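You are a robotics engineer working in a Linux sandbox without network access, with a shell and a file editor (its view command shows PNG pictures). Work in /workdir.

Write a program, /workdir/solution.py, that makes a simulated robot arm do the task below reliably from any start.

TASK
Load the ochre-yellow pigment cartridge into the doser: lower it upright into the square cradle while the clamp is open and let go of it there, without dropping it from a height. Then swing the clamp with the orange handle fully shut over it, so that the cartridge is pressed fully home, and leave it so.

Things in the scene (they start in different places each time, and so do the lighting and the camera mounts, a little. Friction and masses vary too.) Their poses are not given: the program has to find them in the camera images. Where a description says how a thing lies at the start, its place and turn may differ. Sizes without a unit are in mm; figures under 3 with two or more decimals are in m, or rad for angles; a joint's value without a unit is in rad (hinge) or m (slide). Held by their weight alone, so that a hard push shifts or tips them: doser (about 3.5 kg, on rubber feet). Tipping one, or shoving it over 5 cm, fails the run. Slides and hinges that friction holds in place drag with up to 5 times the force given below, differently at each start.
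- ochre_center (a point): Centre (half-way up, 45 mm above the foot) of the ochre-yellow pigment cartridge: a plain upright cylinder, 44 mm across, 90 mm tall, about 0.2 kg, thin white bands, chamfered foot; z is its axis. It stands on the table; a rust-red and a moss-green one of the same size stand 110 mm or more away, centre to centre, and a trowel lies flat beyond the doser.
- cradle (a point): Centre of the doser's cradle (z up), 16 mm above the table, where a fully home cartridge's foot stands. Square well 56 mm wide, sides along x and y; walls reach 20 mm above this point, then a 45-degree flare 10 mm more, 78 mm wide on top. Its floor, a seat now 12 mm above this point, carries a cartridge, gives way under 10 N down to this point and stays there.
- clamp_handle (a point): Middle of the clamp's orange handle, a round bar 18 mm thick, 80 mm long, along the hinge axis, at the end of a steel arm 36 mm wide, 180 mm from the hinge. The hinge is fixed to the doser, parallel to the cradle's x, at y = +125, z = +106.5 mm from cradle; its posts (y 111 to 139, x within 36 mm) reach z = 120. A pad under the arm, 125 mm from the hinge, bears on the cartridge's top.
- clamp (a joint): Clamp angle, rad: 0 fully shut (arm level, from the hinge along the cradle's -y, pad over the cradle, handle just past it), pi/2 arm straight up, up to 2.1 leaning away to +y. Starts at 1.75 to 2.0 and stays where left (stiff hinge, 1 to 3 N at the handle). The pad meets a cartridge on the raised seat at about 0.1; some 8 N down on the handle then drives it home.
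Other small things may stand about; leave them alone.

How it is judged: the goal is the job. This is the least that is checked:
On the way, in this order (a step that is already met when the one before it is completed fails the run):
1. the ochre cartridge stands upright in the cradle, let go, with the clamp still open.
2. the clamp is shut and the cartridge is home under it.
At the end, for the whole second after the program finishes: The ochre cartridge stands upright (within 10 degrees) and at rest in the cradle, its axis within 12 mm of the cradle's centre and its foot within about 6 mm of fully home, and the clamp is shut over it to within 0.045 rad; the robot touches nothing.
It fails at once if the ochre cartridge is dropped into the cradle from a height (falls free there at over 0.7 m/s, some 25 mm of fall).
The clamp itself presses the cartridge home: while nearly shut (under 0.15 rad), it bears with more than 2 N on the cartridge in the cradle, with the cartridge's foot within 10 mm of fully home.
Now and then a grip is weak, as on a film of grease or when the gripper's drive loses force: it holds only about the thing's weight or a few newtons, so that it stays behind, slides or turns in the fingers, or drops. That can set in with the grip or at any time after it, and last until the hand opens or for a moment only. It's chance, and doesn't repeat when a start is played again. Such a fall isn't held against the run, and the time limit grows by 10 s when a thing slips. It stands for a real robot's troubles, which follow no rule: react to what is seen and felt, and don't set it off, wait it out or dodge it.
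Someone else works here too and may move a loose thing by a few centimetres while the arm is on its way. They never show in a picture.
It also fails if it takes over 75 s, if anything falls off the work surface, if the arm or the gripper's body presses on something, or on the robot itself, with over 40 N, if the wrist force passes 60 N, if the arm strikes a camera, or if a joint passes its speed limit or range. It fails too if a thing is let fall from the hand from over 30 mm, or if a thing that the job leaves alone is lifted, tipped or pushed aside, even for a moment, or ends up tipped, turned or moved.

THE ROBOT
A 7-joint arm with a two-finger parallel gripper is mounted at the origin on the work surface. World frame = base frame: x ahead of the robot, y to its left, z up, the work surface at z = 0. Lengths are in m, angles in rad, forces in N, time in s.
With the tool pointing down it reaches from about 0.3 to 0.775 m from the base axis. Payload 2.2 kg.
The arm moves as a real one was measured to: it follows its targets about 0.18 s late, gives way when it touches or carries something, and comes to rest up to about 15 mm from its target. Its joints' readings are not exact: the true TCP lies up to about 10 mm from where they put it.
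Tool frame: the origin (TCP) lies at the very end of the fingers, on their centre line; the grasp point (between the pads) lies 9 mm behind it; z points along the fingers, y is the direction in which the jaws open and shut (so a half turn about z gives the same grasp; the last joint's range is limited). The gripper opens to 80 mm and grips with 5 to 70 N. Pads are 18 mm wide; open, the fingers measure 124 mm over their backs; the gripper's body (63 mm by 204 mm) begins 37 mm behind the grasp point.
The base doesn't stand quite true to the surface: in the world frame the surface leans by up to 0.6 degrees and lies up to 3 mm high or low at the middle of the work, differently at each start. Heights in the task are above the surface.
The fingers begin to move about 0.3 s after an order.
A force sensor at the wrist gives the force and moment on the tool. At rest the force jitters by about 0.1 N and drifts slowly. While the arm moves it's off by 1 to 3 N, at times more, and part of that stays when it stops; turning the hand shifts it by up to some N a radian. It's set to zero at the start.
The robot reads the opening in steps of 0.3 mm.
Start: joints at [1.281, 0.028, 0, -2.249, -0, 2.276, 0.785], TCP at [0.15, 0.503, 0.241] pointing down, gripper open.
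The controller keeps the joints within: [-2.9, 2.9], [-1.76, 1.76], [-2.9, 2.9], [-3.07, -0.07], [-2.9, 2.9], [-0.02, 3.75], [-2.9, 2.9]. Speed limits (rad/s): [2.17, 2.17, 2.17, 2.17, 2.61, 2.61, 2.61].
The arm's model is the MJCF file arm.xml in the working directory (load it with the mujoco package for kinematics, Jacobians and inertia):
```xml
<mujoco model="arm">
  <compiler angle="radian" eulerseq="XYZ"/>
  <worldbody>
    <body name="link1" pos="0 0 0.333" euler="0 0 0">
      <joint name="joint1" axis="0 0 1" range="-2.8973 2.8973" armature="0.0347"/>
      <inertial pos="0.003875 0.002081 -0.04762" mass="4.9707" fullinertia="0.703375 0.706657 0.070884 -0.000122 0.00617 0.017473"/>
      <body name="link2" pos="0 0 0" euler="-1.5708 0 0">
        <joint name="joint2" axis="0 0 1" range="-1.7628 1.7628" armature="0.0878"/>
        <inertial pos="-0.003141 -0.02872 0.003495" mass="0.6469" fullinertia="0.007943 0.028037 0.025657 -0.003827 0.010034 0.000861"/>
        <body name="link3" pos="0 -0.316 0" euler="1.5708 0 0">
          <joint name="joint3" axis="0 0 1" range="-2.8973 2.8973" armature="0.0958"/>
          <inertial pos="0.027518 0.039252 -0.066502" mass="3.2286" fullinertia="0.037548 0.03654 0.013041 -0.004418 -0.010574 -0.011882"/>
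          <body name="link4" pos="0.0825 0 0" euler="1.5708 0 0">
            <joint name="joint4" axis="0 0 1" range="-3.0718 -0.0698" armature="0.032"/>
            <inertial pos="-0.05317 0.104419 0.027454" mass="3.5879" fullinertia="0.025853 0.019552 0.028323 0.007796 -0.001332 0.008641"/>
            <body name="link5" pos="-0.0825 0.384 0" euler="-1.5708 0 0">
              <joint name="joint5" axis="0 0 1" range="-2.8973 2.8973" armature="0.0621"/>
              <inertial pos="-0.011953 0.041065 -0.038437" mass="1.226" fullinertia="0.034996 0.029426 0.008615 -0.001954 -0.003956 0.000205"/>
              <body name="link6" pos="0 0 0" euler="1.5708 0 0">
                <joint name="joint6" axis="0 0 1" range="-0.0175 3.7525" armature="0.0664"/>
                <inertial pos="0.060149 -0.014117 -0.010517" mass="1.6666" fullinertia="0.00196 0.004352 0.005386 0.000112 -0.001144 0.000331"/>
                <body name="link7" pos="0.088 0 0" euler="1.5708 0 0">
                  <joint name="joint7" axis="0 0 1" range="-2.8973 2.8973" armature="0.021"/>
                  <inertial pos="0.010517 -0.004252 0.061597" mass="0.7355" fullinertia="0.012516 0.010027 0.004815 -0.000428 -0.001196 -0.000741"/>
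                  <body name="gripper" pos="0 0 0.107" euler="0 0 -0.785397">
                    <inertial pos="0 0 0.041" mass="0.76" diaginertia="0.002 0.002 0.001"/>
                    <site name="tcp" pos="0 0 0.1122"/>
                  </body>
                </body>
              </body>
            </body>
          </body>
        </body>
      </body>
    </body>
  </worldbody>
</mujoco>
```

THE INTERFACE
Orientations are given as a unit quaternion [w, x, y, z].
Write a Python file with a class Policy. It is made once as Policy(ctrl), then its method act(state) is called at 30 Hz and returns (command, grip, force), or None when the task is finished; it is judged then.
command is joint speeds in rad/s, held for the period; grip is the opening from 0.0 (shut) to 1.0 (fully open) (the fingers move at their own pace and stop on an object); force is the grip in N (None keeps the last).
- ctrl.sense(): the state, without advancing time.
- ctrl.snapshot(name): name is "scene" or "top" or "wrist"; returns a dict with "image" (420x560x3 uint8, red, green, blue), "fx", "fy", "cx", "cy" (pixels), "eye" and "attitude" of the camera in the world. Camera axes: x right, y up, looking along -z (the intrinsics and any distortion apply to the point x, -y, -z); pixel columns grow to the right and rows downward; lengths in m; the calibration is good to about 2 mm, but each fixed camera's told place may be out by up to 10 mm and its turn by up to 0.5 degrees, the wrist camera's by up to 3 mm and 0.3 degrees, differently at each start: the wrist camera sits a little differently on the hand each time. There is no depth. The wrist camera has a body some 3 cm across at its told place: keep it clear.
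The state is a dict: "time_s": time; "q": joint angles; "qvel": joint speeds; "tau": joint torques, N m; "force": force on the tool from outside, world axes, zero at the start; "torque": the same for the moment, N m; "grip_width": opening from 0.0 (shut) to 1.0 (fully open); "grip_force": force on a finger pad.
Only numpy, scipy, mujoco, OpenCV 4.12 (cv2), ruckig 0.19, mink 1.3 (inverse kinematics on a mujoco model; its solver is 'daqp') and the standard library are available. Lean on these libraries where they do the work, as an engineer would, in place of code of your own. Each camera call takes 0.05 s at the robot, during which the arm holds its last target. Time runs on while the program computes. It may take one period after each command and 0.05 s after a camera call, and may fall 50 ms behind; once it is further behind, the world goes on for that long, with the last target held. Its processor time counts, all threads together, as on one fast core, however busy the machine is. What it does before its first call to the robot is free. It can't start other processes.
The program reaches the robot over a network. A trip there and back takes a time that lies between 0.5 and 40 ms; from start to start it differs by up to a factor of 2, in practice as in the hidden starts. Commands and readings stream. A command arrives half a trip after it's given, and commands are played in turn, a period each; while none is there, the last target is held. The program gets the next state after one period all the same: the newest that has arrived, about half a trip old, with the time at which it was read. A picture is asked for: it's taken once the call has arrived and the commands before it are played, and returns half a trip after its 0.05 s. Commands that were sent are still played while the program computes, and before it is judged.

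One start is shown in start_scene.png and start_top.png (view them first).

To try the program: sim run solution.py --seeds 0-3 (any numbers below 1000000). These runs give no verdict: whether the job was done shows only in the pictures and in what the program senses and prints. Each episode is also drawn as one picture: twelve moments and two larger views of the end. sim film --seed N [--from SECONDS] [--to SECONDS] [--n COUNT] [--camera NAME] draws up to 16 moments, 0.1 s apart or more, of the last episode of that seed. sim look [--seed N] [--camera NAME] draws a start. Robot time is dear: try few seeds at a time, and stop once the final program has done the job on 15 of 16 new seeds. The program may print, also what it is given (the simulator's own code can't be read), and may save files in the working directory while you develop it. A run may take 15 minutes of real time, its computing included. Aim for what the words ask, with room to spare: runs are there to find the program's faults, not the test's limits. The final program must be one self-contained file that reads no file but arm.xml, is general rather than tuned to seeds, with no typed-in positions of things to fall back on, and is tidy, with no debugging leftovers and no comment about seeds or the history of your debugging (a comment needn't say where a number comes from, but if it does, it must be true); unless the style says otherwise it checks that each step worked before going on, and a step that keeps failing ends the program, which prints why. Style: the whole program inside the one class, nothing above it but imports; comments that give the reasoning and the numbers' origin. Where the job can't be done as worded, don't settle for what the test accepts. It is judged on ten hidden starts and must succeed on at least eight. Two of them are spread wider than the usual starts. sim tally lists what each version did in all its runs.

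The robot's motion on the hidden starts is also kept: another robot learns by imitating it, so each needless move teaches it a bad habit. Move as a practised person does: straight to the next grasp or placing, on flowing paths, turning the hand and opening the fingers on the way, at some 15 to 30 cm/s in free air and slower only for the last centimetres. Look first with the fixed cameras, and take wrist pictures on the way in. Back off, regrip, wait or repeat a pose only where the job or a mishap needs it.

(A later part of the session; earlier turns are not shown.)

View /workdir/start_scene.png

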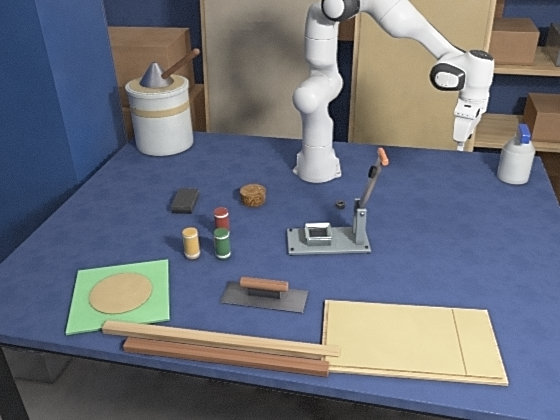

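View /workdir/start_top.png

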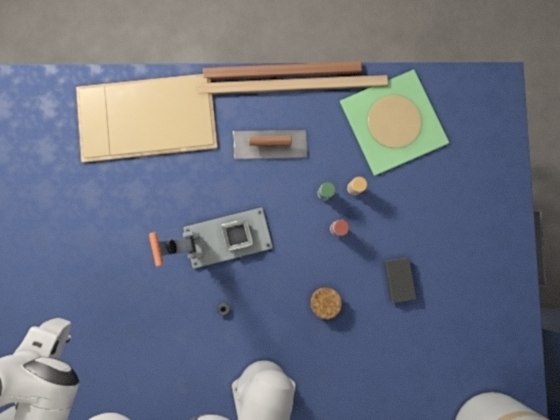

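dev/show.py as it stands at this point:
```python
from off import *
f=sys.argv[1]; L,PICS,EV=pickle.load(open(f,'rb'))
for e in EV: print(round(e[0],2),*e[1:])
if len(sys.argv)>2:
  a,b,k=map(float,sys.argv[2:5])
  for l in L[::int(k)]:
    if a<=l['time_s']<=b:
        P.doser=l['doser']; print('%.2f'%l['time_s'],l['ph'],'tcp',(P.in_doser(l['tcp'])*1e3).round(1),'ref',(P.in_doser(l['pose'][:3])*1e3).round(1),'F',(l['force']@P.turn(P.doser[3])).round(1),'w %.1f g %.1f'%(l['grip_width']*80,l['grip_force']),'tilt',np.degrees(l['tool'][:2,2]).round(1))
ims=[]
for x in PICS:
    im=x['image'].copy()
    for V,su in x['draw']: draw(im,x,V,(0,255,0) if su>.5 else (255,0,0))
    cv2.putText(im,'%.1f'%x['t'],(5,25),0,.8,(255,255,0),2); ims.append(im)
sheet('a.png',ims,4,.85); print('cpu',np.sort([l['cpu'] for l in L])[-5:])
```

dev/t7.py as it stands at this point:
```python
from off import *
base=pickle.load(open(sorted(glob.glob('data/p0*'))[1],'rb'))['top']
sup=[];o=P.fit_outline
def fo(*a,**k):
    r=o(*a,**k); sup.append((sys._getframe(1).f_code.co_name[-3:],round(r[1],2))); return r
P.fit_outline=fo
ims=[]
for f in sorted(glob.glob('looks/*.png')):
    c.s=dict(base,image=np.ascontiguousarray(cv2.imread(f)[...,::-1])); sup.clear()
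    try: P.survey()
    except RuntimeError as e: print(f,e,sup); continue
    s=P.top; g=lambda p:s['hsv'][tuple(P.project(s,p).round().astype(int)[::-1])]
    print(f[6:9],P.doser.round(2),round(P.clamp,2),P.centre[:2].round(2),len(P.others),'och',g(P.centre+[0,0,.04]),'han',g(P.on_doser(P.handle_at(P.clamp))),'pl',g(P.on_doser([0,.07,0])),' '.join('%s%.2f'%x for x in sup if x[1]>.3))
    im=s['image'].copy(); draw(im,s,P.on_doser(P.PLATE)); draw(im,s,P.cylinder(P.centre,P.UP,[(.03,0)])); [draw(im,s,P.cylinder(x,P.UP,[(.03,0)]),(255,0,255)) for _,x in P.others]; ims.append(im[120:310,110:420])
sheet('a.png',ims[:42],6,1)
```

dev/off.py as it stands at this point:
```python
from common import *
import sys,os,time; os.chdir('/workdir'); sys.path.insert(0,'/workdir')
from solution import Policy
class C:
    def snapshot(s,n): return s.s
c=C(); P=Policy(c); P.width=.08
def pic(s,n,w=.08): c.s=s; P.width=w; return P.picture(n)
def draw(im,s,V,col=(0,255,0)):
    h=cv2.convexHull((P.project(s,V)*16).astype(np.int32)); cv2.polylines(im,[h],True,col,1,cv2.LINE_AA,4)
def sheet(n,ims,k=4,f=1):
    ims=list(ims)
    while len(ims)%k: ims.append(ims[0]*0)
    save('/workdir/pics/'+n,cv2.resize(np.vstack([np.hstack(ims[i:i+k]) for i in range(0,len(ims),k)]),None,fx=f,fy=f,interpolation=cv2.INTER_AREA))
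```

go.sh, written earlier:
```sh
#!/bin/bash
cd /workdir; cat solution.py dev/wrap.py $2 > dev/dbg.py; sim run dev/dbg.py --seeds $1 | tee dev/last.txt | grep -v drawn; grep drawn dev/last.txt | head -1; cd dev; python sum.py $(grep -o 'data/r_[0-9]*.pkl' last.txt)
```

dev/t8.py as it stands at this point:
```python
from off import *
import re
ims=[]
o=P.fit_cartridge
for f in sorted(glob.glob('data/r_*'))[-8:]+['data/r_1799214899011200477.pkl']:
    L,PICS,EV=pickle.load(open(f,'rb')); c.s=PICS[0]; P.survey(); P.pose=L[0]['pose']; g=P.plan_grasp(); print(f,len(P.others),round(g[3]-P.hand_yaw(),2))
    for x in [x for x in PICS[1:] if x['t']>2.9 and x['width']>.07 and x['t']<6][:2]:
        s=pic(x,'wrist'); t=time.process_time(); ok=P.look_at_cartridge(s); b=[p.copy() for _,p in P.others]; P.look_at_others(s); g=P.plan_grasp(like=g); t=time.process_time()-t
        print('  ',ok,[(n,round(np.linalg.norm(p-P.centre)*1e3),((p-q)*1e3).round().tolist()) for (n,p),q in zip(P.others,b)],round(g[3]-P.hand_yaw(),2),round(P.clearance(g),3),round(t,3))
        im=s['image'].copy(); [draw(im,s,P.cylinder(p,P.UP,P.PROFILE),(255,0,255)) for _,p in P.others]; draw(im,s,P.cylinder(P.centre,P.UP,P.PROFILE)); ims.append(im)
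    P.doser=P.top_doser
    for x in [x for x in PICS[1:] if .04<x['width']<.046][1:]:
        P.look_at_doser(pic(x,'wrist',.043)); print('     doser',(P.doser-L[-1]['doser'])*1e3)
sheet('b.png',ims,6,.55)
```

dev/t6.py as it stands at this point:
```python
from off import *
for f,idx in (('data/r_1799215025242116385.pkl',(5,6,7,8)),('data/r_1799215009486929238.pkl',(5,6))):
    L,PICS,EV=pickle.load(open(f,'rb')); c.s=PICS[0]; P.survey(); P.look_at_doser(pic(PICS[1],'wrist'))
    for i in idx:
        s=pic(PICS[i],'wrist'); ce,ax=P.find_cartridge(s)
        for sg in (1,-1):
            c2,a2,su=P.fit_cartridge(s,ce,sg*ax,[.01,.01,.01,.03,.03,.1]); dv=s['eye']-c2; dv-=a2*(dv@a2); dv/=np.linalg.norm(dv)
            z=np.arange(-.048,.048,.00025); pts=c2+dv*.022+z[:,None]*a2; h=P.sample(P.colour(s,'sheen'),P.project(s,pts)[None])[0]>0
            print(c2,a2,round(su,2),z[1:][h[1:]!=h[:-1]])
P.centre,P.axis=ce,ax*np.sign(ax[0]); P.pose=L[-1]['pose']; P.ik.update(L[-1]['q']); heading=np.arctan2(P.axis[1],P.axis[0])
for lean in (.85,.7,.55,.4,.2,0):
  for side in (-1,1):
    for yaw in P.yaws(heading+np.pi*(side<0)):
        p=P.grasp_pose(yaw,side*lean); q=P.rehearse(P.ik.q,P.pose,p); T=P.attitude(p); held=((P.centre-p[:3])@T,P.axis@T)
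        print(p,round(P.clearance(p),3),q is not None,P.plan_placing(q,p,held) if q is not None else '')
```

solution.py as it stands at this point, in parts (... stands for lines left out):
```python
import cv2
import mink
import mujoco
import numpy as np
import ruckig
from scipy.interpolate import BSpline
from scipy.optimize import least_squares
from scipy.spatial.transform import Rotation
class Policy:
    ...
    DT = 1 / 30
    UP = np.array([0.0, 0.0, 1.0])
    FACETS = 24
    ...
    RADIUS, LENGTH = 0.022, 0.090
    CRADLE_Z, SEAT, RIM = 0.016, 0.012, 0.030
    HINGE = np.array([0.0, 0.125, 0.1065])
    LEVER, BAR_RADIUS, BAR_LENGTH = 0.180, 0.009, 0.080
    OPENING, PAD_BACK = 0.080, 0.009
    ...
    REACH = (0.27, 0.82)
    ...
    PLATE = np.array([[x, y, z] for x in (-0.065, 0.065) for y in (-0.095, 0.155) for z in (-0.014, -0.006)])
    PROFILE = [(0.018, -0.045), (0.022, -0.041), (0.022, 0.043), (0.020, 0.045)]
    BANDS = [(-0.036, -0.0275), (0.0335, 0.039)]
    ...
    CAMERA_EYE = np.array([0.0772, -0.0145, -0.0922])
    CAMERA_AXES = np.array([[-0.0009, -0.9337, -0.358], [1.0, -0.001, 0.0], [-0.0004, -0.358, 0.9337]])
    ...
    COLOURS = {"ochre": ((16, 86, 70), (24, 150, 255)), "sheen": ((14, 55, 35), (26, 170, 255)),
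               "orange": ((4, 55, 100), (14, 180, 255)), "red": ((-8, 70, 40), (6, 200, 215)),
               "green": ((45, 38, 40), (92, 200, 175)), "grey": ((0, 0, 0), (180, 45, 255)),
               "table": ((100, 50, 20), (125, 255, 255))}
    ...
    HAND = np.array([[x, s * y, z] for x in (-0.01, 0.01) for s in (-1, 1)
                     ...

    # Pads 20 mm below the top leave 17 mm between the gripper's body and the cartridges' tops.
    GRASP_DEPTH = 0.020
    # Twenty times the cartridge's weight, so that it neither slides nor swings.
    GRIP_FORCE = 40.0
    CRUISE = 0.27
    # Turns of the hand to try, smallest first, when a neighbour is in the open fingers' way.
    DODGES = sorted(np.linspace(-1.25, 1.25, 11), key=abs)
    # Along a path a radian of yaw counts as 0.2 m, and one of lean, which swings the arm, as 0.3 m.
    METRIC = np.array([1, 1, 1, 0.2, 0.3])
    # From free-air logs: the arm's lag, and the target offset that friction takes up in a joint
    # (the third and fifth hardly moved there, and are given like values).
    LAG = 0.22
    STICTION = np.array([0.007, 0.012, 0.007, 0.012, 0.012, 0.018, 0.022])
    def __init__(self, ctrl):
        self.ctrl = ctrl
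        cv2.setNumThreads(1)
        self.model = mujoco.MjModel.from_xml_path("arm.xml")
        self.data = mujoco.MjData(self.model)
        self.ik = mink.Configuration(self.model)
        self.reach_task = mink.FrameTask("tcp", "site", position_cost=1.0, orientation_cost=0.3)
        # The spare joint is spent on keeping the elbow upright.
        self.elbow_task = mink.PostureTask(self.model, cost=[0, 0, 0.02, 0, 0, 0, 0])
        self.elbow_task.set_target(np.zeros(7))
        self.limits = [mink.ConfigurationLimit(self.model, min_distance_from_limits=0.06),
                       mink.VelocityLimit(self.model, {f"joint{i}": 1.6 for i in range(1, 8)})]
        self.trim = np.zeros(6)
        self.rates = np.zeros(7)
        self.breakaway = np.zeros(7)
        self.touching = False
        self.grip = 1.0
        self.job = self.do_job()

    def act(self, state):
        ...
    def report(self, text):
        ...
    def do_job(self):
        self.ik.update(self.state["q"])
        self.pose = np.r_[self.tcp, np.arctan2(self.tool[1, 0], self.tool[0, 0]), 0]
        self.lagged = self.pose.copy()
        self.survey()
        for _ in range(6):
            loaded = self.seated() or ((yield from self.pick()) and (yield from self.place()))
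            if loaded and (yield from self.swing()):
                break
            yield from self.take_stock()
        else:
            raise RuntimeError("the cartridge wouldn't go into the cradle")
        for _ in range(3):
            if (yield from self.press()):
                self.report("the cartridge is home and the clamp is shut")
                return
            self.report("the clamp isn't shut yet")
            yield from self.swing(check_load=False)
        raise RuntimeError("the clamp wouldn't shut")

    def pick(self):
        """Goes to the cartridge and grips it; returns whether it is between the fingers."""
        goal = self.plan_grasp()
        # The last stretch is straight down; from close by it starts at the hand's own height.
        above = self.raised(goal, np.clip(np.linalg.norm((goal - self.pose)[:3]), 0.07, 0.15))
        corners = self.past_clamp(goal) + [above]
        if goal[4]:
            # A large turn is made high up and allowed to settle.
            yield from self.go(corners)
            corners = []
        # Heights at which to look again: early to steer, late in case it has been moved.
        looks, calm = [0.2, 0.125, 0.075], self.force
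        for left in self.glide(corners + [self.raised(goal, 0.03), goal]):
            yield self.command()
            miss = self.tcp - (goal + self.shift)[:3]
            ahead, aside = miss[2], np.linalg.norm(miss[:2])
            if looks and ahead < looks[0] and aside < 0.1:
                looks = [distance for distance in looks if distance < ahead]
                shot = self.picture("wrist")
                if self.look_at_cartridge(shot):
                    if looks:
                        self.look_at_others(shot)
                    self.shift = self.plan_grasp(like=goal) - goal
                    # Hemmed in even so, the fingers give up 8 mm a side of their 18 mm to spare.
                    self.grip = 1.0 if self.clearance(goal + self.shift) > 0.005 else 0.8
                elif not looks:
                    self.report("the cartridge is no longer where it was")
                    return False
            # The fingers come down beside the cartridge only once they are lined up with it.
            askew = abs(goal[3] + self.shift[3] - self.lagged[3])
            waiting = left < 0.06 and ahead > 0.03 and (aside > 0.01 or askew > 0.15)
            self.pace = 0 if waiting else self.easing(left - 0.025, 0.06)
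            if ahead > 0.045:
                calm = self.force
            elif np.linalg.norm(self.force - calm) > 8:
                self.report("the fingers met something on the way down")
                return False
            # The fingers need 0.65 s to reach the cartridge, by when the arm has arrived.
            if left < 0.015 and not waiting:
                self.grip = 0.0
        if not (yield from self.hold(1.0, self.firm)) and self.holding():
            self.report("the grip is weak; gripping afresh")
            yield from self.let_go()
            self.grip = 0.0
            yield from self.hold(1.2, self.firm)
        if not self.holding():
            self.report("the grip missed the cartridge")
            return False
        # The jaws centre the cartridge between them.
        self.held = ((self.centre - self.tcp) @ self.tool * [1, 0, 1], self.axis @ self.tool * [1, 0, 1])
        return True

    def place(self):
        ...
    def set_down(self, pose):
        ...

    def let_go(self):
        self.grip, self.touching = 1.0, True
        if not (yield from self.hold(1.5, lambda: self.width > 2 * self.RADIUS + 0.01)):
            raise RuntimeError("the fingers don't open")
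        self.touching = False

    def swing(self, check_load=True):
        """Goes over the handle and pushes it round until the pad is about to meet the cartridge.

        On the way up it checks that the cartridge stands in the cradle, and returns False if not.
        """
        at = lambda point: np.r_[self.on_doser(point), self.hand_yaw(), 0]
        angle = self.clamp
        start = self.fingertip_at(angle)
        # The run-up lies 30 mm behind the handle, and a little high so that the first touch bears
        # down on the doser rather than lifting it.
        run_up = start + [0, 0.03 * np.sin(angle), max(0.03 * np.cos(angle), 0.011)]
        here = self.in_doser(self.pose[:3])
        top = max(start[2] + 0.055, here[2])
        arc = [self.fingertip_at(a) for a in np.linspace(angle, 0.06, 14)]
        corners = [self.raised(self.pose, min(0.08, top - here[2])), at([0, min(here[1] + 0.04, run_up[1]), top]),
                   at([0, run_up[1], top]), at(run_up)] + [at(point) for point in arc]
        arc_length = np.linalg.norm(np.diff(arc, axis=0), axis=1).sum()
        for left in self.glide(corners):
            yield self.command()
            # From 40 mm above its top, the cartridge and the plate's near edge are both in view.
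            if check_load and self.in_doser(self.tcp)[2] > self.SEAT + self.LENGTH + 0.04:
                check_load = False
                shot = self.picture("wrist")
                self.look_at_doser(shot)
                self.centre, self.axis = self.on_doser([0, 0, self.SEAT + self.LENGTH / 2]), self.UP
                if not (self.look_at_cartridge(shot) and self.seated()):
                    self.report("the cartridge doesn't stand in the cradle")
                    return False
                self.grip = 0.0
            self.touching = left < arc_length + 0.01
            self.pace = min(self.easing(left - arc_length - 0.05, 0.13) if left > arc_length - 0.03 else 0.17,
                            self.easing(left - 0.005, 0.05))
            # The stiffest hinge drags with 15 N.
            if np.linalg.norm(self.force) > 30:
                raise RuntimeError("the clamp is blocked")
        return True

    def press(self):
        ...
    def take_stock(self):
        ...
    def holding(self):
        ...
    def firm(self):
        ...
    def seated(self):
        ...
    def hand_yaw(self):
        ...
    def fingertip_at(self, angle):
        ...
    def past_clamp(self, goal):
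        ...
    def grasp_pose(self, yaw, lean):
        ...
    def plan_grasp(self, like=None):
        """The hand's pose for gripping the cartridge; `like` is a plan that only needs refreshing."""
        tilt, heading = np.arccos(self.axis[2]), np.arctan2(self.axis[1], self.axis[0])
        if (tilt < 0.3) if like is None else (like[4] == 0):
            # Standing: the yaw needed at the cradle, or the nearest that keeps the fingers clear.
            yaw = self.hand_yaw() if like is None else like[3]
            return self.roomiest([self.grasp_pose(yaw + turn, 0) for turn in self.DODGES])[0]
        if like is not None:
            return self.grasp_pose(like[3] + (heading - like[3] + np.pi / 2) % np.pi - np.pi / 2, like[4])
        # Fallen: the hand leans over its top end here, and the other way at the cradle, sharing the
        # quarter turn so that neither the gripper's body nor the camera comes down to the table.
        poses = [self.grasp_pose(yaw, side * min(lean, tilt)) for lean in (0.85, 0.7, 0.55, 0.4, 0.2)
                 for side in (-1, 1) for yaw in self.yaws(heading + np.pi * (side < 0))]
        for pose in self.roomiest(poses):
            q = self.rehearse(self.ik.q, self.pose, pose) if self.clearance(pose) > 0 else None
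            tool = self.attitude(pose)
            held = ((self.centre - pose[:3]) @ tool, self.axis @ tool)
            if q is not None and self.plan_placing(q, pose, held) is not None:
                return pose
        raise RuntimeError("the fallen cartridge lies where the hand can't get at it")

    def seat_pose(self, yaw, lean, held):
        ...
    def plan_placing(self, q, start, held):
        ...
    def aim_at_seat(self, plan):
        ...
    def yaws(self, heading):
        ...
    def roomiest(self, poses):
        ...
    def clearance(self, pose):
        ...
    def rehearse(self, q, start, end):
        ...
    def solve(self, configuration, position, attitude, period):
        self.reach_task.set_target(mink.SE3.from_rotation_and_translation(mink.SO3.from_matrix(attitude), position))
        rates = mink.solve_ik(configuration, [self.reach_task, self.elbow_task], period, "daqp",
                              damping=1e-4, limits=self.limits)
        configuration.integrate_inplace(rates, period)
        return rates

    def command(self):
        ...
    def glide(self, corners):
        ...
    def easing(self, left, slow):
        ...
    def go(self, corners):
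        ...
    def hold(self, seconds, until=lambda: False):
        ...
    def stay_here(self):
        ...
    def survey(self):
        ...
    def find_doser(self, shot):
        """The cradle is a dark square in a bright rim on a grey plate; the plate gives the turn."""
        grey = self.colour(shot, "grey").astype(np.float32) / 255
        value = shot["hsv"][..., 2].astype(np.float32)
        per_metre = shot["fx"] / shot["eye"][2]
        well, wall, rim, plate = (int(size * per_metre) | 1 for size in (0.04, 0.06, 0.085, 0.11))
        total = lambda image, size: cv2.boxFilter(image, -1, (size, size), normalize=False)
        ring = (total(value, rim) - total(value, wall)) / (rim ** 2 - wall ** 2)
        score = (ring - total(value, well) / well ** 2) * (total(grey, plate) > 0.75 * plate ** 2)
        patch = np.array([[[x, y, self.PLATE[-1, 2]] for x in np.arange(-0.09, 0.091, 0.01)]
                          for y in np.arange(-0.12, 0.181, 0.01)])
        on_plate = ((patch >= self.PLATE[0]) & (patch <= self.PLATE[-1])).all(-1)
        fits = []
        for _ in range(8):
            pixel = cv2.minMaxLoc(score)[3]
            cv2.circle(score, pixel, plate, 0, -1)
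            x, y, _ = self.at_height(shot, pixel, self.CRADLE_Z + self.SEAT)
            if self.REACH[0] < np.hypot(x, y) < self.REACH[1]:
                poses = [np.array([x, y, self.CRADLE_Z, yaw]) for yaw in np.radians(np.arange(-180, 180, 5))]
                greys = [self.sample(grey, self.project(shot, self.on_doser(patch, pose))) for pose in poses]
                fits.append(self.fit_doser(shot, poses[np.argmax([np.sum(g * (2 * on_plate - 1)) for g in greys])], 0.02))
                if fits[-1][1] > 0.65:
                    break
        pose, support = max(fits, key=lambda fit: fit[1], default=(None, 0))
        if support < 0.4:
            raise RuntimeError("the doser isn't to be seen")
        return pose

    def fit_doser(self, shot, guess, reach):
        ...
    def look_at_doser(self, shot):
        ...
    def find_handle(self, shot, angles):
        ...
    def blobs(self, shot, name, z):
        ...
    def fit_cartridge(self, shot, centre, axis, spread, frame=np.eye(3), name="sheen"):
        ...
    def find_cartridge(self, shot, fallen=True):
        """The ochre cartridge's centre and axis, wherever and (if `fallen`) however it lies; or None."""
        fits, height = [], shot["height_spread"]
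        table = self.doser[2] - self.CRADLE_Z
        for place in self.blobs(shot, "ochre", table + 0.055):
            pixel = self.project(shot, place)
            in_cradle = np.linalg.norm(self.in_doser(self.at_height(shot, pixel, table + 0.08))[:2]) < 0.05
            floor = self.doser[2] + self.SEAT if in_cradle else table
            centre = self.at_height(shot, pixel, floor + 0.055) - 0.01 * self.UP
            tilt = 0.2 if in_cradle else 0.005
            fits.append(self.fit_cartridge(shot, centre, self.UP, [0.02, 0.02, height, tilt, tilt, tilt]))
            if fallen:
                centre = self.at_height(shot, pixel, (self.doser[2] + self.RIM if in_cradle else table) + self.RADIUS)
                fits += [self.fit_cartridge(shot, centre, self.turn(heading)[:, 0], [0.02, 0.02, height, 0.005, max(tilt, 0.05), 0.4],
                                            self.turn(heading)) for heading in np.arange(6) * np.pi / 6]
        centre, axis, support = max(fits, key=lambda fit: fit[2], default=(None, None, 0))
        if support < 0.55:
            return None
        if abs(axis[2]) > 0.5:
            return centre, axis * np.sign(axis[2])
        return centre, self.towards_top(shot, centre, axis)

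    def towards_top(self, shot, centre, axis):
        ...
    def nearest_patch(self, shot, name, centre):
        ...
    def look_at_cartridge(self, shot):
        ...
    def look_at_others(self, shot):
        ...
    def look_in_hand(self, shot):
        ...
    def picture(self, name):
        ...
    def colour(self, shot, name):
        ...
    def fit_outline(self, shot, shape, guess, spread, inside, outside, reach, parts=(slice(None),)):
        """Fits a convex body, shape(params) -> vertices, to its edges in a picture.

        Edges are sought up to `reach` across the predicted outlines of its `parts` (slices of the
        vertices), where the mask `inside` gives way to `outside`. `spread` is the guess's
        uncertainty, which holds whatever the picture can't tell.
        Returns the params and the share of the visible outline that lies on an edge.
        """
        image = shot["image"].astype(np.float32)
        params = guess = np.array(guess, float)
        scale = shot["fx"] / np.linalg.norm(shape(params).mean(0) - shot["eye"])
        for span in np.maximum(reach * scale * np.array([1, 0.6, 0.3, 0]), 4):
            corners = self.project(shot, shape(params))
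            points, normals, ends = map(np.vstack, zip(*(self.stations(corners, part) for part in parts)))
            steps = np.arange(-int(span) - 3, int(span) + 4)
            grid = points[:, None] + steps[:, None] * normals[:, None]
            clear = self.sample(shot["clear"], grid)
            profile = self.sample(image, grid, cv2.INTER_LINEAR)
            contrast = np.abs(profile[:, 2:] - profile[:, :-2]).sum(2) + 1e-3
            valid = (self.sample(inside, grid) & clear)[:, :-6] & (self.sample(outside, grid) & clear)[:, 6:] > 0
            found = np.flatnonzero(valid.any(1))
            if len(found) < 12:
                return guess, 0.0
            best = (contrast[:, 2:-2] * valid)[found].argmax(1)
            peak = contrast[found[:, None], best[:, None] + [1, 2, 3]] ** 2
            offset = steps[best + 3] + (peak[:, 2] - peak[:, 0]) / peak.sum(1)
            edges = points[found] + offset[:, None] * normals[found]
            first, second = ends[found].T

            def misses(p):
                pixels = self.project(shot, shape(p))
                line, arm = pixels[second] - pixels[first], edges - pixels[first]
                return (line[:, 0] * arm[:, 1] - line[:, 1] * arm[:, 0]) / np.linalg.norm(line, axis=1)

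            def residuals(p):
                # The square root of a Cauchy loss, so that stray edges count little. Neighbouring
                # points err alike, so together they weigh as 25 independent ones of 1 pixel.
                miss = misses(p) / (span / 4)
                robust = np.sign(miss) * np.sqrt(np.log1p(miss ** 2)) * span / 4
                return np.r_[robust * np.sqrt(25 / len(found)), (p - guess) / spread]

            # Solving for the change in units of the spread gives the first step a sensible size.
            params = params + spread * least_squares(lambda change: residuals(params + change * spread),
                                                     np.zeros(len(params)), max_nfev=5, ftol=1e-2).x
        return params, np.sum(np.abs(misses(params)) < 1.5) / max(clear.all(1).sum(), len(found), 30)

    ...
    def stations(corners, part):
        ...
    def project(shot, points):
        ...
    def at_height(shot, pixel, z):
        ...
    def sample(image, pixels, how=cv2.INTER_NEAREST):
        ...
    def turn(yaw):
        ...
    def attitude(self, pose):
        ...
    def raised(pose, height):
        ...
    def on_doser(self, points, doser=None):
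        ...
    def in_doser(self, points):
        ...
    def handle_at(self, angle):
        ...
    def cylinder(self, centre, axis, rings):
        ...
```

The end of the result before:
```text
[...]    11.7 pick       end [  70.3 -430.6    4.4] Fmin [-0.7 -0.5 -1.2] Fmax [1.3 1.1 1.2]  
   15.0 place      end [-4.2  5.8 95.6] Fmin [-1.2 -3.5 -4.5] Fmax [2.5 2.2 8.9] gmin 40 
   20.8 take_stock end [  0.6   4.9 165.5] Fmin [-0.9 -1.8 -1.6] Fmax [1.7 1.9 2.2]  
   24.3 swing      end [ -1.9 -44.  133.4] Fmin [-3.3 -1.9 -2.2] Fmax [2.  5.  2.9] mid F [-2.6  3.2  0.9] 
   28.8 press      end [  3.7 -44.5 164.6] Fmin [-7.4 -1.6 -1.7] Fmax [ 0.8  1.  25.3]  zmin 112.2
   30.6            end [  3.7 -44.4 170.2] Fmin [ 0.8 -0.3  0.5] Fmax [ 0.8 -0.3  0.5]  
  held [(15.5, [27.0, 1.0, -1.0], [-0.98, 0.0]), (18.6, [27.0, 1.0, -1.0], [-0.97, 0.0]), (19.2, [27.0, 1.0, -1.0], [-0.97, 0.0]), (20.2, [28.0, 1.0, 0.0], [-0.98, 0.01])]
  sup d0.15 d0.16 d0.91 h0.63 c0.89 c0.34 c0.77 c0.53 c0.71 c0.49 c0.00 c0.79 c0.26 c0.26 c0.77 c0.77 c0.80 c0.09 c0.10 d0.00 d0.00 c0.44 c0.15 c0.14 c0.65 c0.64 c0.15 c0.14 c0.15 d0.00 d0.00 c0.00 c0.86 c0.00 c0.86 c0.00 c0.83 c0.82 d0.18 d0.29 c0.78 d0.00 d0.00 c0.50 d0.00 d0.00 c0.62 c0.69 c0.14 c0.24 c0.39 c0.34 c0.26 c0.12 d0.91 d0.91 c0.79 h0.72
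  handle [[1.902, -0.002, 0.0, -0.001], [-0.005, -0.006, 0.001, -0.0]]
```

```bash
cd /workdir/dev; python show.py data/r_1799215527046305761.pkl >/dev/null; cp ../pics/a.png ../pics/b.png; python show.py data/r_1799215548244636459.pkl >/dev/null;
```

View /workdir/pics/a.png

View /workdir/pics/b.png

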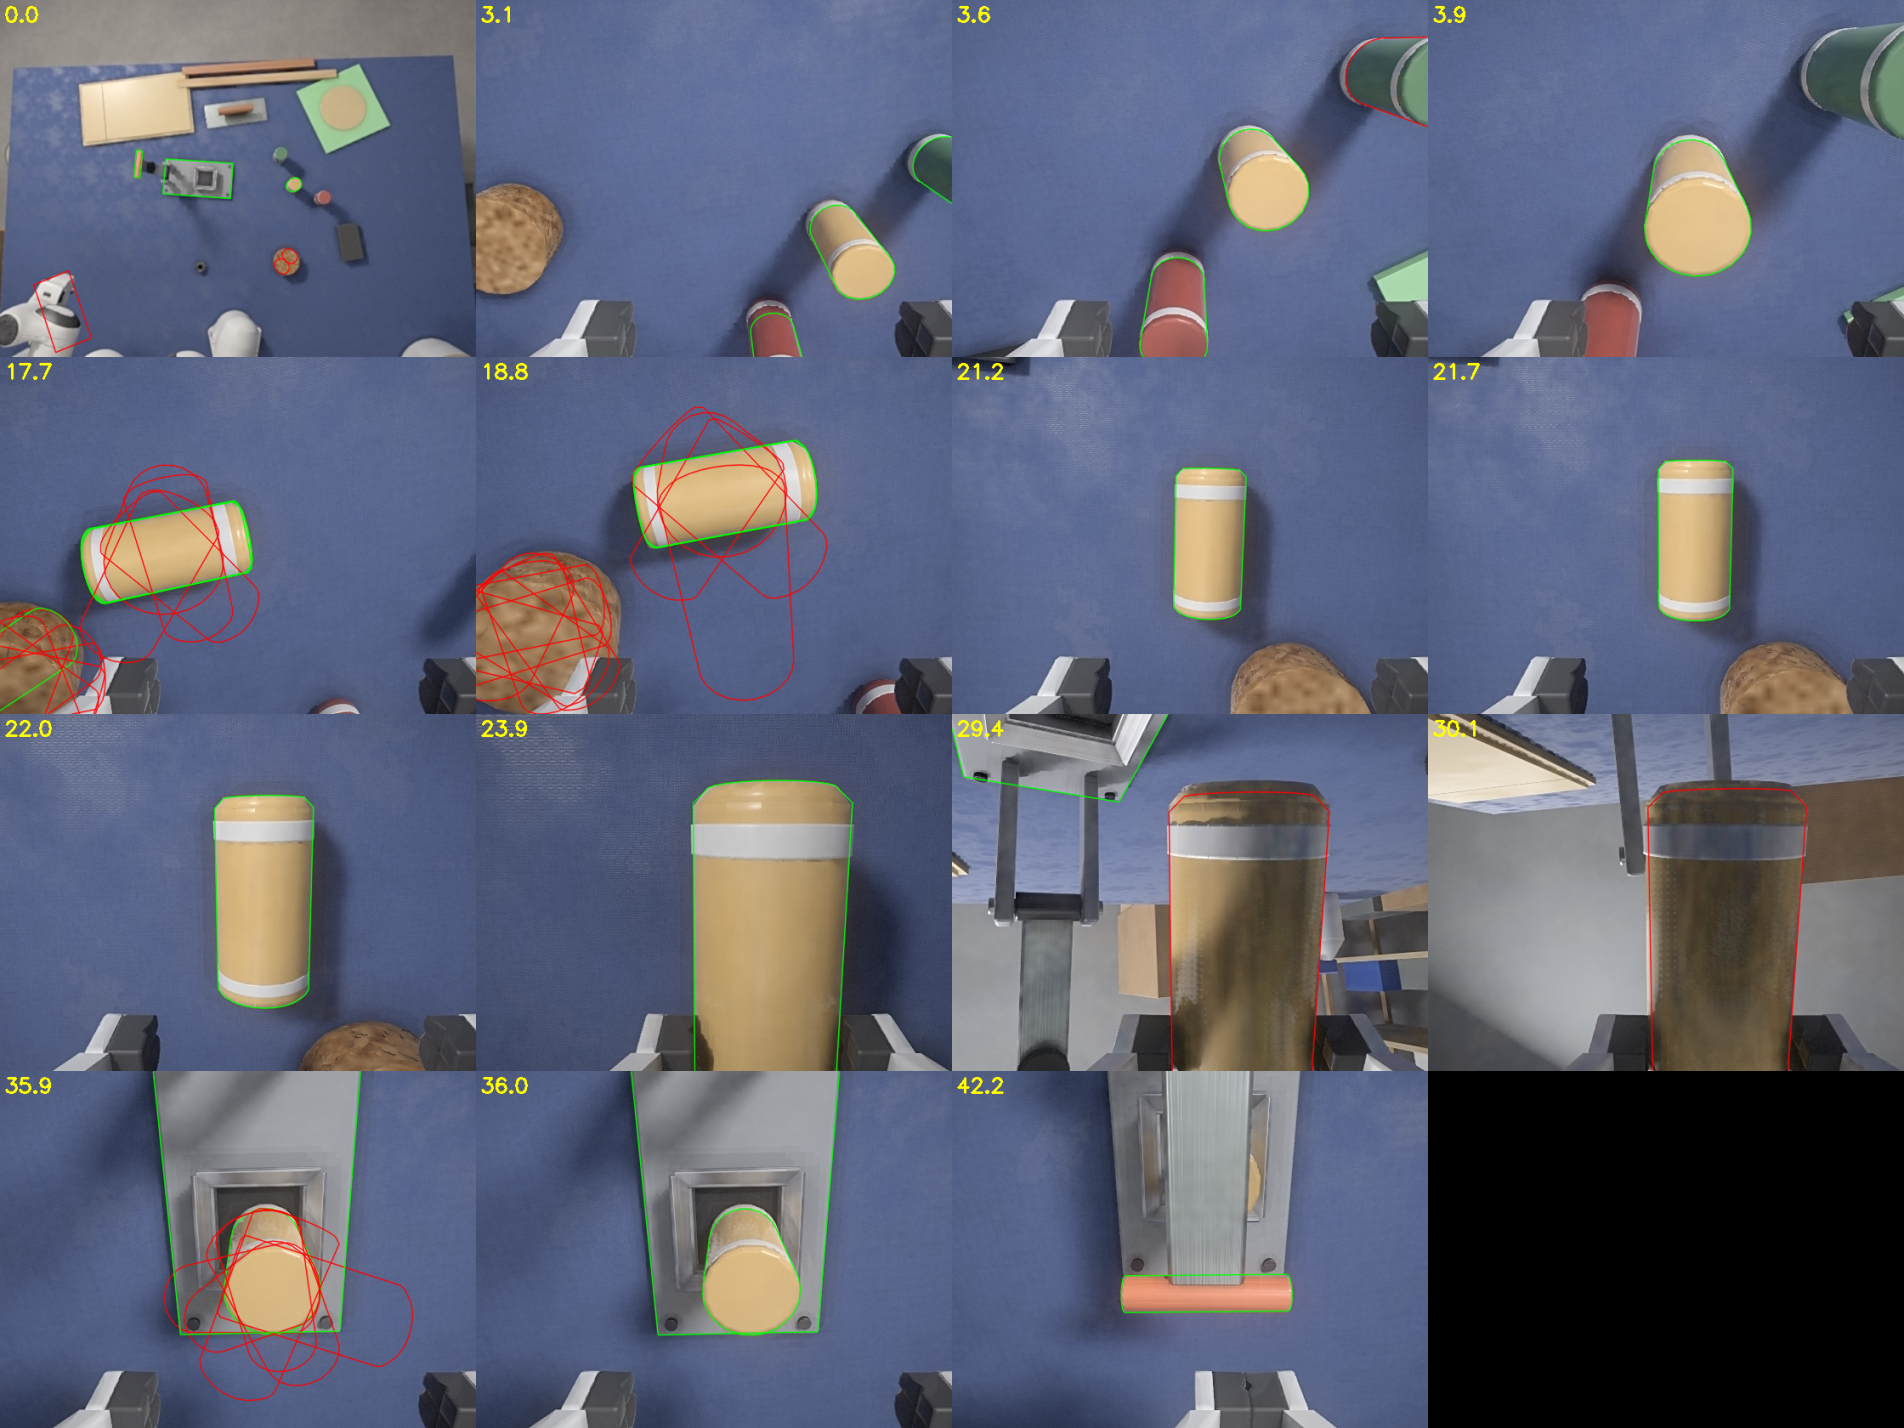

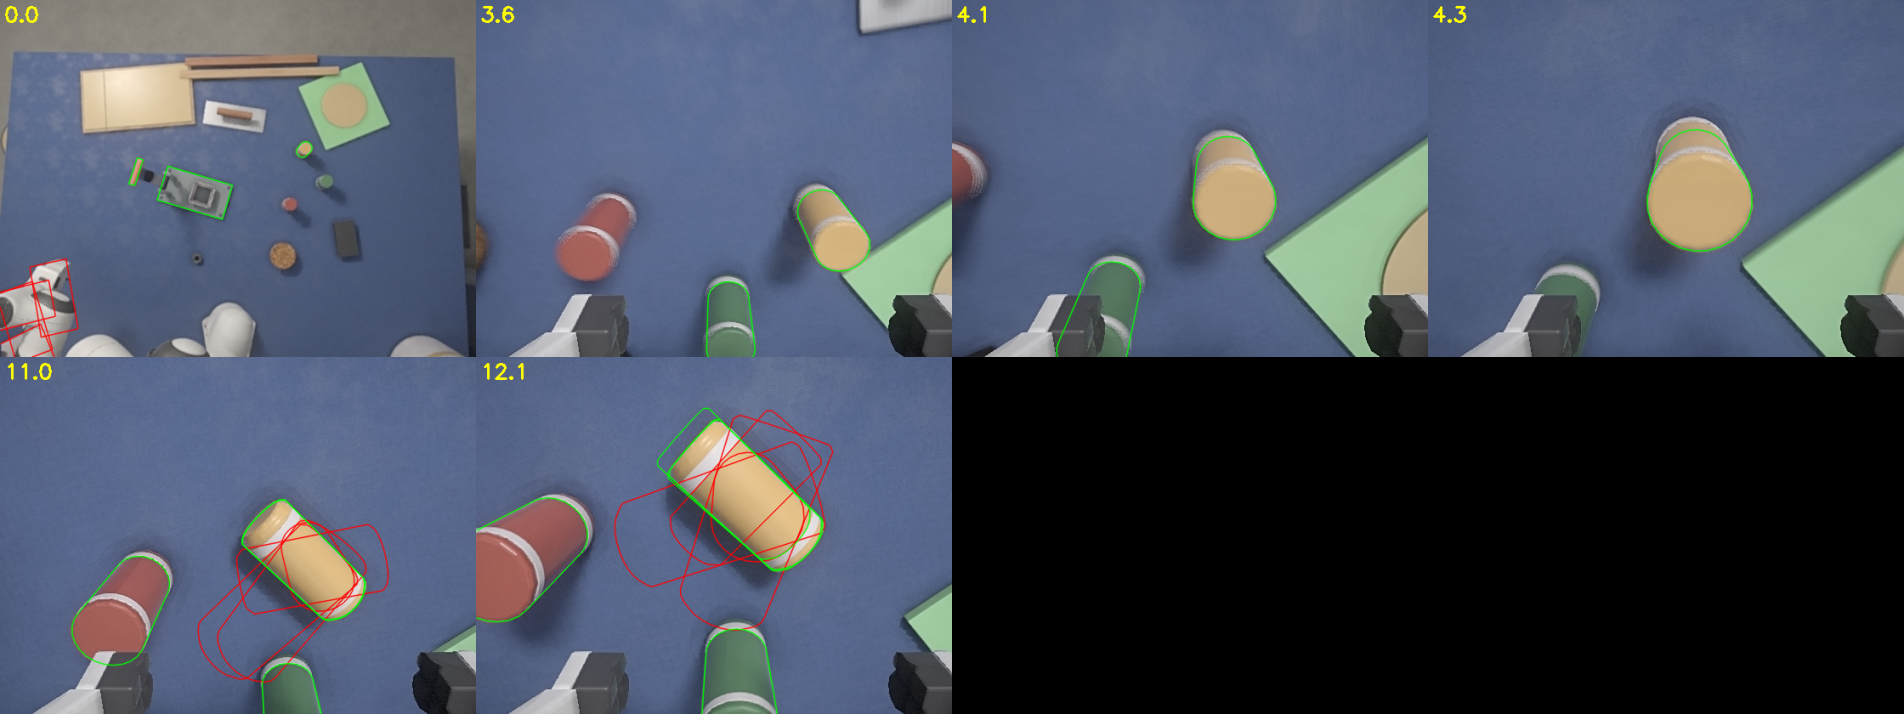

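```bash
cd /workdir; python - <<'E'
s=open('solution.py').read()
def rep(a,b):
    global s
    assert s.count(a)==1,(s.count(a),a); s=s.replace(a,b)
rep('''        centre, axis, support = max(fits, key=lambda fit: fit[2], default=(None, None, 0))
''','''        # Cork and wood can match part of the outline, but aren't evenly ochre inside it.
        ochre = self.colour(shot, "ochre")
        core = lambda centre, axis: self.cylinder(centre, axis, [(0.01, along) for along in (-0.01, 0.01, 0.04)])
        fits = [fit for fit in fits if self.sample(ochre, self.project(shot, core(*fit[:2]))[None]).mean() > 0.6 * 255]
        centre, axis, support = max(fits, key=lambda fit: fit[2], default=(None, None, 0))
''')
rep('''            loaded = self.seated() or ((yield from self.pick()) and (yield from self.place()))
            if loaded and (yield from self.swing()):
''','''            seen_seated = self.seated()
            loaded = seen_seated or ((yield from self.pick()) and (yield from self.place()))
            if loaded and (yield from self.swing(check_load=not seen_seated)):
''')
rep("def swing(self, check_load=True):","def swing(self, check_load):")
rep("On the way up it checks that","With check_load it looks on the way up whether")
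rep("the cartridge stands in the cradle, and returns False if not.","the cartridge stands in the cradle, and returns\n        False if it doesn't.")
rep("looks, calm = [0.2, 0.125, 0.075], self.force","looks, seen, calm = [0.2, 0.125, 0.075], False, self.force")
rep('''                if self.look_at_cartridge(shot):
                    if looks:''','''                if self.look_at_cartridge(shot):
                    seen = True
                    if looks:''')
rep("                elif not looks:\n","                elif not looks and not seen:\n")
rep("np.abs(misses(params)) < 1.5","np.abs(misses(params)) < 2")
rep("        for _ in range(8):\n            pixel","        # Dark parts of the robot score well too, so the best spots are tried until a plate fits.\n        for _ in range(15):\n            pixel")
open('solution.py','w').write(s)
E
cd dev; python t7.py | grep -c och; python t7.py | grep -v och; cat > t9.py <<'E'
from off import *
for f,t in (('1799214903019350409',3.1),('1799214899011200477',2.8),('1799215139433212873',3.8),('1799215141086907167',3.6),('1799215158805941951',3.1),('1799215548244636459',2.9),('1799215543035010176',3.6)):
    L,PICS,EV=pickle.load(open('data/r_%s.pkl'%f,'rb')); l=min(L,key=lambda l:abs(l['time_s']-t)); g=next(l for l in L if l['grip_force']>20)
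    print(np.linalg.norm(l['tcp']-g['tcp']).round(3),[round(x['t']-t,2) for x in PICS[1:5]])
o=P.sample
for f,idx in (('1799215548244636459',(4,5,12)),('1799215527046305761',(1,3,4,5)),('1799215025242116385',(5,6,19))):
    L,PICS,EV=pickle.load(open('data/r_%s.pkl'%f,'rb')); c.s=PICS[0]; P.survey()
    for i in idx: print(i,P.find_cartridge(pic(PICS[i],PICS[i]['name'])))
E
python t9.py
cat > faults.py <<'E'

Wrapped = Policy
class Policy(Wrapped):
    n=0; t0=None; injected=False
    def act(s,st):
        if MODE=='a' and s.t0 is not None and s.n==0:
            if s.grip==1.0: s.n=1
            elif st['time_s']>s.t0+.2: st=dict(st,grip_force=3.0)
        return super().act(st)
    def hook(s,r):
        ph=s.L[-1]['ph']
        if ph=='place' and s.t0 is None: s.t0=s.state['time_s']
        if MODE=='b' and r is not None and s.t0 is not None and s.state['time_s']<s.t0+.55: r=(r[0],.6,r[2])
        return r
    def look_at_doser(s,shot):
        super().look_at_doser(shot)
        if MODE=='b' and s.L[-1]['ph']=='place' and s.tcp[2]>s.doser[2]+.105: s.doser=s.doser+[.013,.008,0,0]
    def press(s):
        if MODE=='a' and not s.injected:
            s.injected=True; s.doser=s.doser+[0,0,.03,0]; o=s.find_handle
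            def fh(*a): s.doser=s.doser-[0,0,.03,0]; del s.find_handle; return o(*a)
            s.find_handle=fh
        return (yield from super().press())
E
(echo "MODE='a'"; cat faults.py) > tp.py; ./go.sh 19 dev/tp.py; (echo "MODE='b'"; cat faults.py) > tp.py; ./go.sh 20 dev/tp.py
```

```text
70
0.173 [-1.41, 0.09, 0.19, 4.85]
0.246 [-0.81, 0.53, 0.68, 4.88]
0.135 [-1.42, -0.29, 0.06, 0.32]
0.141 [-1.18, -0.24, 0.12, 0.38]
0.247 [0.23, 0.58, 0.91, 3.07]
0.243 [0.23, 0.68, 0.98, 14.78]
0.161 [-0.18, 0.23, 0.58, 7.04]
4 (array([ 0.3575, -0.1362,  0.03  ]), array([-0.9988, -0.0348,  0.035 ]))
5 (array([ 0.356 , -0.1341,  0.0281]), array([-0.9987, -0.0504, -0.0015]))
12 (array([0.5542, 0.0808, 0.0807]), array([-0.014 ,  0.0209,  0.9997]))
1 (array([ 0.6269, -0.2802,  0.044 ]), array([-0.0011,  0.0002,  1.    ]))
3 (array([ 0.6186, -0.2707,  0.0464]), array([0.0018, 0.0024, 1.    ]))
4 (array([ 0.5496, -0.2366,  0.0252]), array([ 0.5027, -0.8644,  0.0138]))
5 (array([ 0.5466, -0.2356,  0.0229]), array([ 0.514 , -0.8521,  0.0991]))
5 (array([ 0.5872, -0.1932,  0.0322]), array([ 0.3118, -0.9501,  0.01  ]))
6 (array([ 0.5855, -0.1923,  0.0312]), array([ 0.312 , -0.95  , -0.0108]))
19 None
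seed 19: ran (22.29 s, 0.06 s of it while the program computed)
  peaks (forces smoothed over 0.04 s; joint_speed as a share of its limit): {'wrist_N': 24.05, 'joint_speed': 0.35}
  printed:
    5.0 s: the cartridge is slipping; setting it down again
    18.2 s: the clamp isn't shut yet
    20.9 s: the cartridge is home and the clamp is shut
    data/r_1799215638438095157.pkl
1 run
seed 19 drawn, picture: /workdir/pics/film_32_19.png
data/r_1799215638438095157.pkl T 20.9 pics 13 cpu 0.110 yaw -0.23 [0.5305 0.0733]
    0.0 pick       end [ -57.3 -200.    50.2] Fmin [-1.7 -2.  -1.9] Fmax [1.4 1.8 1.6]  
    4.5 place      end [ -56.5 -198.5   50.3] Fmin [-2.3 -0.6 -5.6] Fmax [ 1.4  0.6 14.3] gmin 3 
    6.5 take_stock end [ -49.6 -198.   172.5] Fmin [-0.6 -0.4 -1.8] Fmax [0.9 0.8 2.3]  
    7.6 pick       end [ -56.8 -195.6   48.3] Fmin [-0.9 -0.6 -1.4] Fmax [0.8 0.5 2. ]  
    9.6 place      end [-1.2  1.2 75.3] Fmin [-2.4 -2.6 -5.1] Fmax [1.3 2.  6.3] gmin 40 
   13.0 swing      end [  6.1 -36.8 127.8] Fmin [-2.9 -2.  -2.1] Fmax [2.5 4.7 2. ] mid F [-1.8  2.9  0.8] 
   17.5 press      end [ 14.  -35.3 149.8] Fmin [-1.1 -0.4 -1.6] Fmax [1.  3.8 4.5]  zmin 96.1
   18.2 swing      end [ -2.9 -47.4 125.7] Fmin [-2.7 -0.5 -1.3] Fmax [1.1 0.9 4.8]  
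   19.3 press      end [  3.5 -45.9 159.7] Fmin [-7.2 -2.2 -2.5] Fmax [ 0.5  0.8 23.3]  zmin 112.6
   20.9            end [  3.6 -45.9 165.4] Fmin [0.3 0.  1.4] Fmax [0.3 0.  1.4]  
  held [(10.1, [1.0, -0.0, 17.0], [-0.01, -0.04]), (10.9, [1.0, -0.0, 16.0], [-0.0, -0.04]), (11.2, [1.0, -0.0, 16.0], [-0.0, -0.04])]
  sup d0.23 d0.87 h0.61 c1.00 c0.89 c0.83 c0.89 c0.82 c0.09 c0.11 c0.20 c0.20 c0.14 c0.11 d0.50 d0.50 c0.82 c0.84 c0.84 d0.81 c0.92 d0.83 c0.88 d0.85 c0.78 h0.73 h0.64
  handle [[1.761, -0.001, 0.0, -0.001], [0.07, -0.005, 0.001, 0.0], [-0.012, -0.005, 0.002, -0.0]]
seed 20: ran (23.72 s)
  peaks (forces smoothed over 0.04 s; joint_speed as a share of its limit): {'wrist_N': 27.91, 'joint_speed': 0.31}; upsets: ['ochre was moved 26 mm at 3.1 s']
  printed:
    5.7 s: the cartridge is slipping; setting it down again
    13.4 s: the foot met the cradle's rim
    22.4 s: the cartridge is home and the clamp is shut
    data/r_1799215663149314790.pkl
1 run
seed 20 drawn, picture: /workdir/pics/film_33_20.png
data/r_1799215663149314790.pkl T 22.4 pics 14 cpu 0.098 yaw 0.05 [0.5132 0.0619]
    0.0 pick       end [  37.1 -174.6   53.2] Fmin [-1.4 -1.7 -1.5] Fmax [1.3 1.6 1.7]  
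    5.2 place      end [  40.8 -174.2   79.5] Fmin [-3.3 -1.  -4.2] Fmax [ 1.8  1.  11.9] gmin 0 
    7.9 take_stock end [  44.9 -175.1  174.5] Fmin [-1.2 -0.7 -1.3] Fmax [0.1 0.6 1.9]  
    8.9 pick       end [  29.4 -166.    51.9] Fmin [-0.9 -1.5 -0.7] Fmax [0.2 0.5 2.2]  
   10.8 place      end [-0.4  0.6 76.6] Fmin [-5.5 -2.5 -3.8] Fmax [1.3 1.6 6.8] gmin 40 
   15.5 swing      end [  0.6 -30.3 134.4] Fmin [-4.7 -2.2 -2.3] Fmax [1.7 6.9 5. ] mid F [-3.3  4.8  3. ] 
   20.3 press      end [  7.9 -31.1 169.3] Fmin [-7.7 -0.7 -1.5] Fmax [ 1.6  2.  27.2]  zmin 113.0
   22.4            end [  7.9 -31.1 174.6] Fmin [ 0.2 -0.6  1.7] Fmax [ 0.2 -0.6  1.7]  
  held [(5.7, [-1.0, 0.0, 17.0], [0.07, -0.0]), (11.4, [-1.0, 1.0, 19.0], [0.02, -0.02]), (12.1, [-1.0, 1.0, 19.0], [0.02, -0.02]), (12.5, [-1.0, 1.0, 19.0], [0.02, -0.01]), (13.4, [-0.0, 1.0, 18.0], [0.02, -0.01])]
  sup d0.91 h0.81 c1.00 c0.93 c0.90 c0.85 c0.22 c0.81 c0.10 c0.10 c0.16 c0.13 c0.15 c0.11 d0.73 c0.89 c0.94 c0.79 d0.90 c0.81 d0.83 c0.73 d0.83 c0.79 d0.93 c0.78 h0.90
  handle [[1.945, -0.0, -0.0, -0.001], [0.001, -0.005, 0.003, -0.0]]
```

```bash
cd /workdir; cat > dev/kin.py <<'E'
from off import *
import itertools
def trial(D,C,ang):
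    P=Policy(c); q=np.array([1.281,.028,0,-2.249,0,2.276,.785]); w=[.08]; log=[]
    base=pickle.load(open(sorted(glob.glob('data/p0*'))[1],'rb'))['top']; c.s=base; top=P.picture('top')
    def survey():
        P.top=top; P.doser=P.top_doser=np.array(D); P.clamp=ang; P.centre,P.axis=np.r_[C,.045],P.UP; P.others=[]; P.free_space=np.ones((420,560),np.float32)
    P.survey=survey; P.picture=lambda n:None; P.look_at_cartridge=lambda s:True; P.look_at_others=P.look_at_doser=P.look_in_hand=lambda s:None; P.find_handle=lambda *a:0.; P.report=lambda t:None
    qt=q.copy(); gf=0
    for i in range(900):
        f=np.zeros(3); p,R=fk(q); g=P.job; ph=g.gi_yieldfrom.gi_code.co_name if g.gi_yieldfrom else ''
        if ph=='press': break
        r=P.act(dict(time_s=i/30,q=q,grip_width=w[0]/.08,force=f,grip_force=gf))
        if r is None: break
        qt+=r[0]/30; q=q+(qt-q)/30/.22; lo=.044 if ph in('pick','place') else 0; w[0]=max(lo,w[0]+np.clip(r[1]*.08-w[0],-.0033,.0033)); gf=40*(w[0]==lo)
        p,R=fk(P.ik.q); log.append((np.linalg.norm(p-P.pose[:3]-P.trim[:3]),np.degrees(np.arccos(-R[2,2])),abs(r[0]).max(),P.ik.q[3],P.ik.q[6],np.hypot(*p[:2]),np.hypot(*P.pose[:2])))
    a=np.array(log); print(D,C,ph,'T %.1f err %.1f tilt %.1f rate %.2f q4 %.2f..%.2f q7 %.2f rmin %.2f rmax %.2f'%(i/30,a[:,0].max()*1e3,a[:,1].max(),a[:,2].max(),a[:,3].min(),a[:,3].max(),a[:,4].min(),a[:,5].min(),a[:,6].max()))
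for D,C in (([.52,.05,.016,0],[.5,-.25]),([.62,.1,.016,-.3],[.7,-.3]),([.66,.12,.016,-.45],[.34,-.45]),([.7,.1,.016,-.45],[.74,-.25]),([.36,.0,.016,.5],[.33,-.2]),([.38,-.15,.016,.45],[.6,-.45]),([.45,.24,.016,.45],[.35,-.1])): trial(D,C,2.0)
E
cd dev; python kin.py; cd ..; python - <<'E'
s=open('solution.py').read()
def rep(a,b):
    global s
    assert s.count(a)==1,(s.count(a),a); s=s.replace(a,b)
rep('''        self.reach_task = mink.FrameTask("tcp", "site", position_cost=1.0, orientation_cost=0.3)
''','''        # The elbow is straight, and singular, at -0.47 rad. It is held short of that, and beyond
        # the reach that this leaves, the hand tilts rather than misses its place.
        self.model.jnt_range[3, 1] = -0.75
        self.reach_task = mink.FrameTask("tcp", "site", position_cost=1.0, orientation_cost=0.08)
''')
rep("cost=[0, 0, 0.02, 0, 0, 0, 0]","cost=[0, 0, 0.008, 0, 0, 0, 0]")
rep("damping=1e-4","damping=2e-5")
rep("[0.2, 0.125, 0.075]","[0.19, 0.11, 0.07]")
rep('''            return self.roomiest([self.grasp_pose(yaw + turn, 0) for turn in self.DODGES])[0]
''','''            return next(pose for pose in self.roomiest([self.grasp_pose(yaw + turn, 0) for turn in self.DODGES])
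                        if pose[3] == yaw or self.rehearse(self.ik.q, self.pose, pose) is not None)
''')
rep("DODGES = sorted(np.linspace(-1.25, 1.25, 11), key=abs)","DODGES = sorted(0.25 * np.arange(-5, 6), key=abs)")
open('solution.py','w').write(s)
E
echo; cd dev; python kin.py
```

```text
[0.52, 0.05, 0.016, 0] [0.5, -0.25] press T 13.3 err 0.1 tilt 0.3 rate 0.85 q4 -2.78..-1.88 q7 -1.25 rmin 0.36 rmax 0.60
[0.62, 0.1, 0.016, -0.3] [0.7, -0.3] press T 14.2 err 0.2 tilt 0.4 rate 1.08 q4 -2.63..-0.80 q7 -0.89 rmin 0.41 rmax 0.77
[0.66, 0.12, 0.016, -0.45] [0.34, -0.45] press T 20.7 err 81.7 tilt 12.6 rate 1.78 q4 -2.80..-0.13 q7 -1.26 rmin 0.35 rmax 0.84
[0.7, 0.1, 0.016, -0.45] [0.74, -0.25] press T 23.4 err 87.2 tilt 6.6 rate 1.80 q4 -2.57..-0.44 q7 -0.66 rmin 0.43 rmax 0.87
[0.36, 0.0, 0.016, 0.5] [0.33, -0.2] press T 13.0 err 0.2 tilt 0.3 rate 1.01 q4 -2.85..-2.25 q7 -1.83 rmin 0.31 rmax 0.52
[0.38, -0.15, 0.016, 0.45] [0.6, -0.45] press T 14.7 err 0.2 tilt 0.5 rate 1.43 q4 -2.89..-1.26 q7 -1.88 rmin 0.28 rmax 0.75
[0.45, 0.24, 0.016, 0.45] [0.35, -0.1] press T 13.2 err 0.2 tilt 0.3 rate 0.99 q4 -2.84..-1.98 q7 -1.51 rmin 0.35 rmax 0.57

[0.52, 0.05, 0.016, 0] [0.5, -0.25] press T 13.3 err 0.1 tilt 0.4 rate 0.85 q4 -2.78..-1.88 q7 -1.25 rmin 0.35 rmax 0.60
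[0.62, 0.1, 0.016, -0.3] [0.7, -0.3] press T 14.2 err 0.1 tilt 0.4 rate 1.08 q4 -2.63..-0.81 q7 -0.89 rmin 0.41 rmax 0.77
[0.66, 0.12, 0.016, -0.45] [0.34, -0.45] press T 15.6 err 7.9 tilt 15.3 rate 1.69 q4 -2.80..-0.81 q7 -1.26 rmin 0.35 rmax 0.84
[0.7, 0.1, 0.016, -0.45] [0.74, -0.25] press T 14.4 err 12.1 tilt 22.0 rate 1.69 q4 -2.57..-0.81 q7 -0.66 rmin 0.43 rmax 0.87
[0.36, 0.0, 0.016, 0.5] [0.33, -0.2] press T 13.0 err 0.2 tilt 0.3 rate 1.01 q4 -2.86..-2.25 q7 -1.83 rmin 0.31 rmax 0.52
[0.38, -0.15, 0.016, 0.45] [0.6, -0.45] press T 14.7 err 0.2 tilt 0.5 rate 1.43 q4 -2.89..-1.26 q7 -1.88 rmin 0.28 rmax 0.75
[0.45, 0.24, 0.016, 0.45] [0.35, -0.1] press T 13.2 err 0.2 tilt 0.3 rate 0.99 q4 -2.84..-1.98 q7 -1.51 rmin 0.35 rmax 0.57
```

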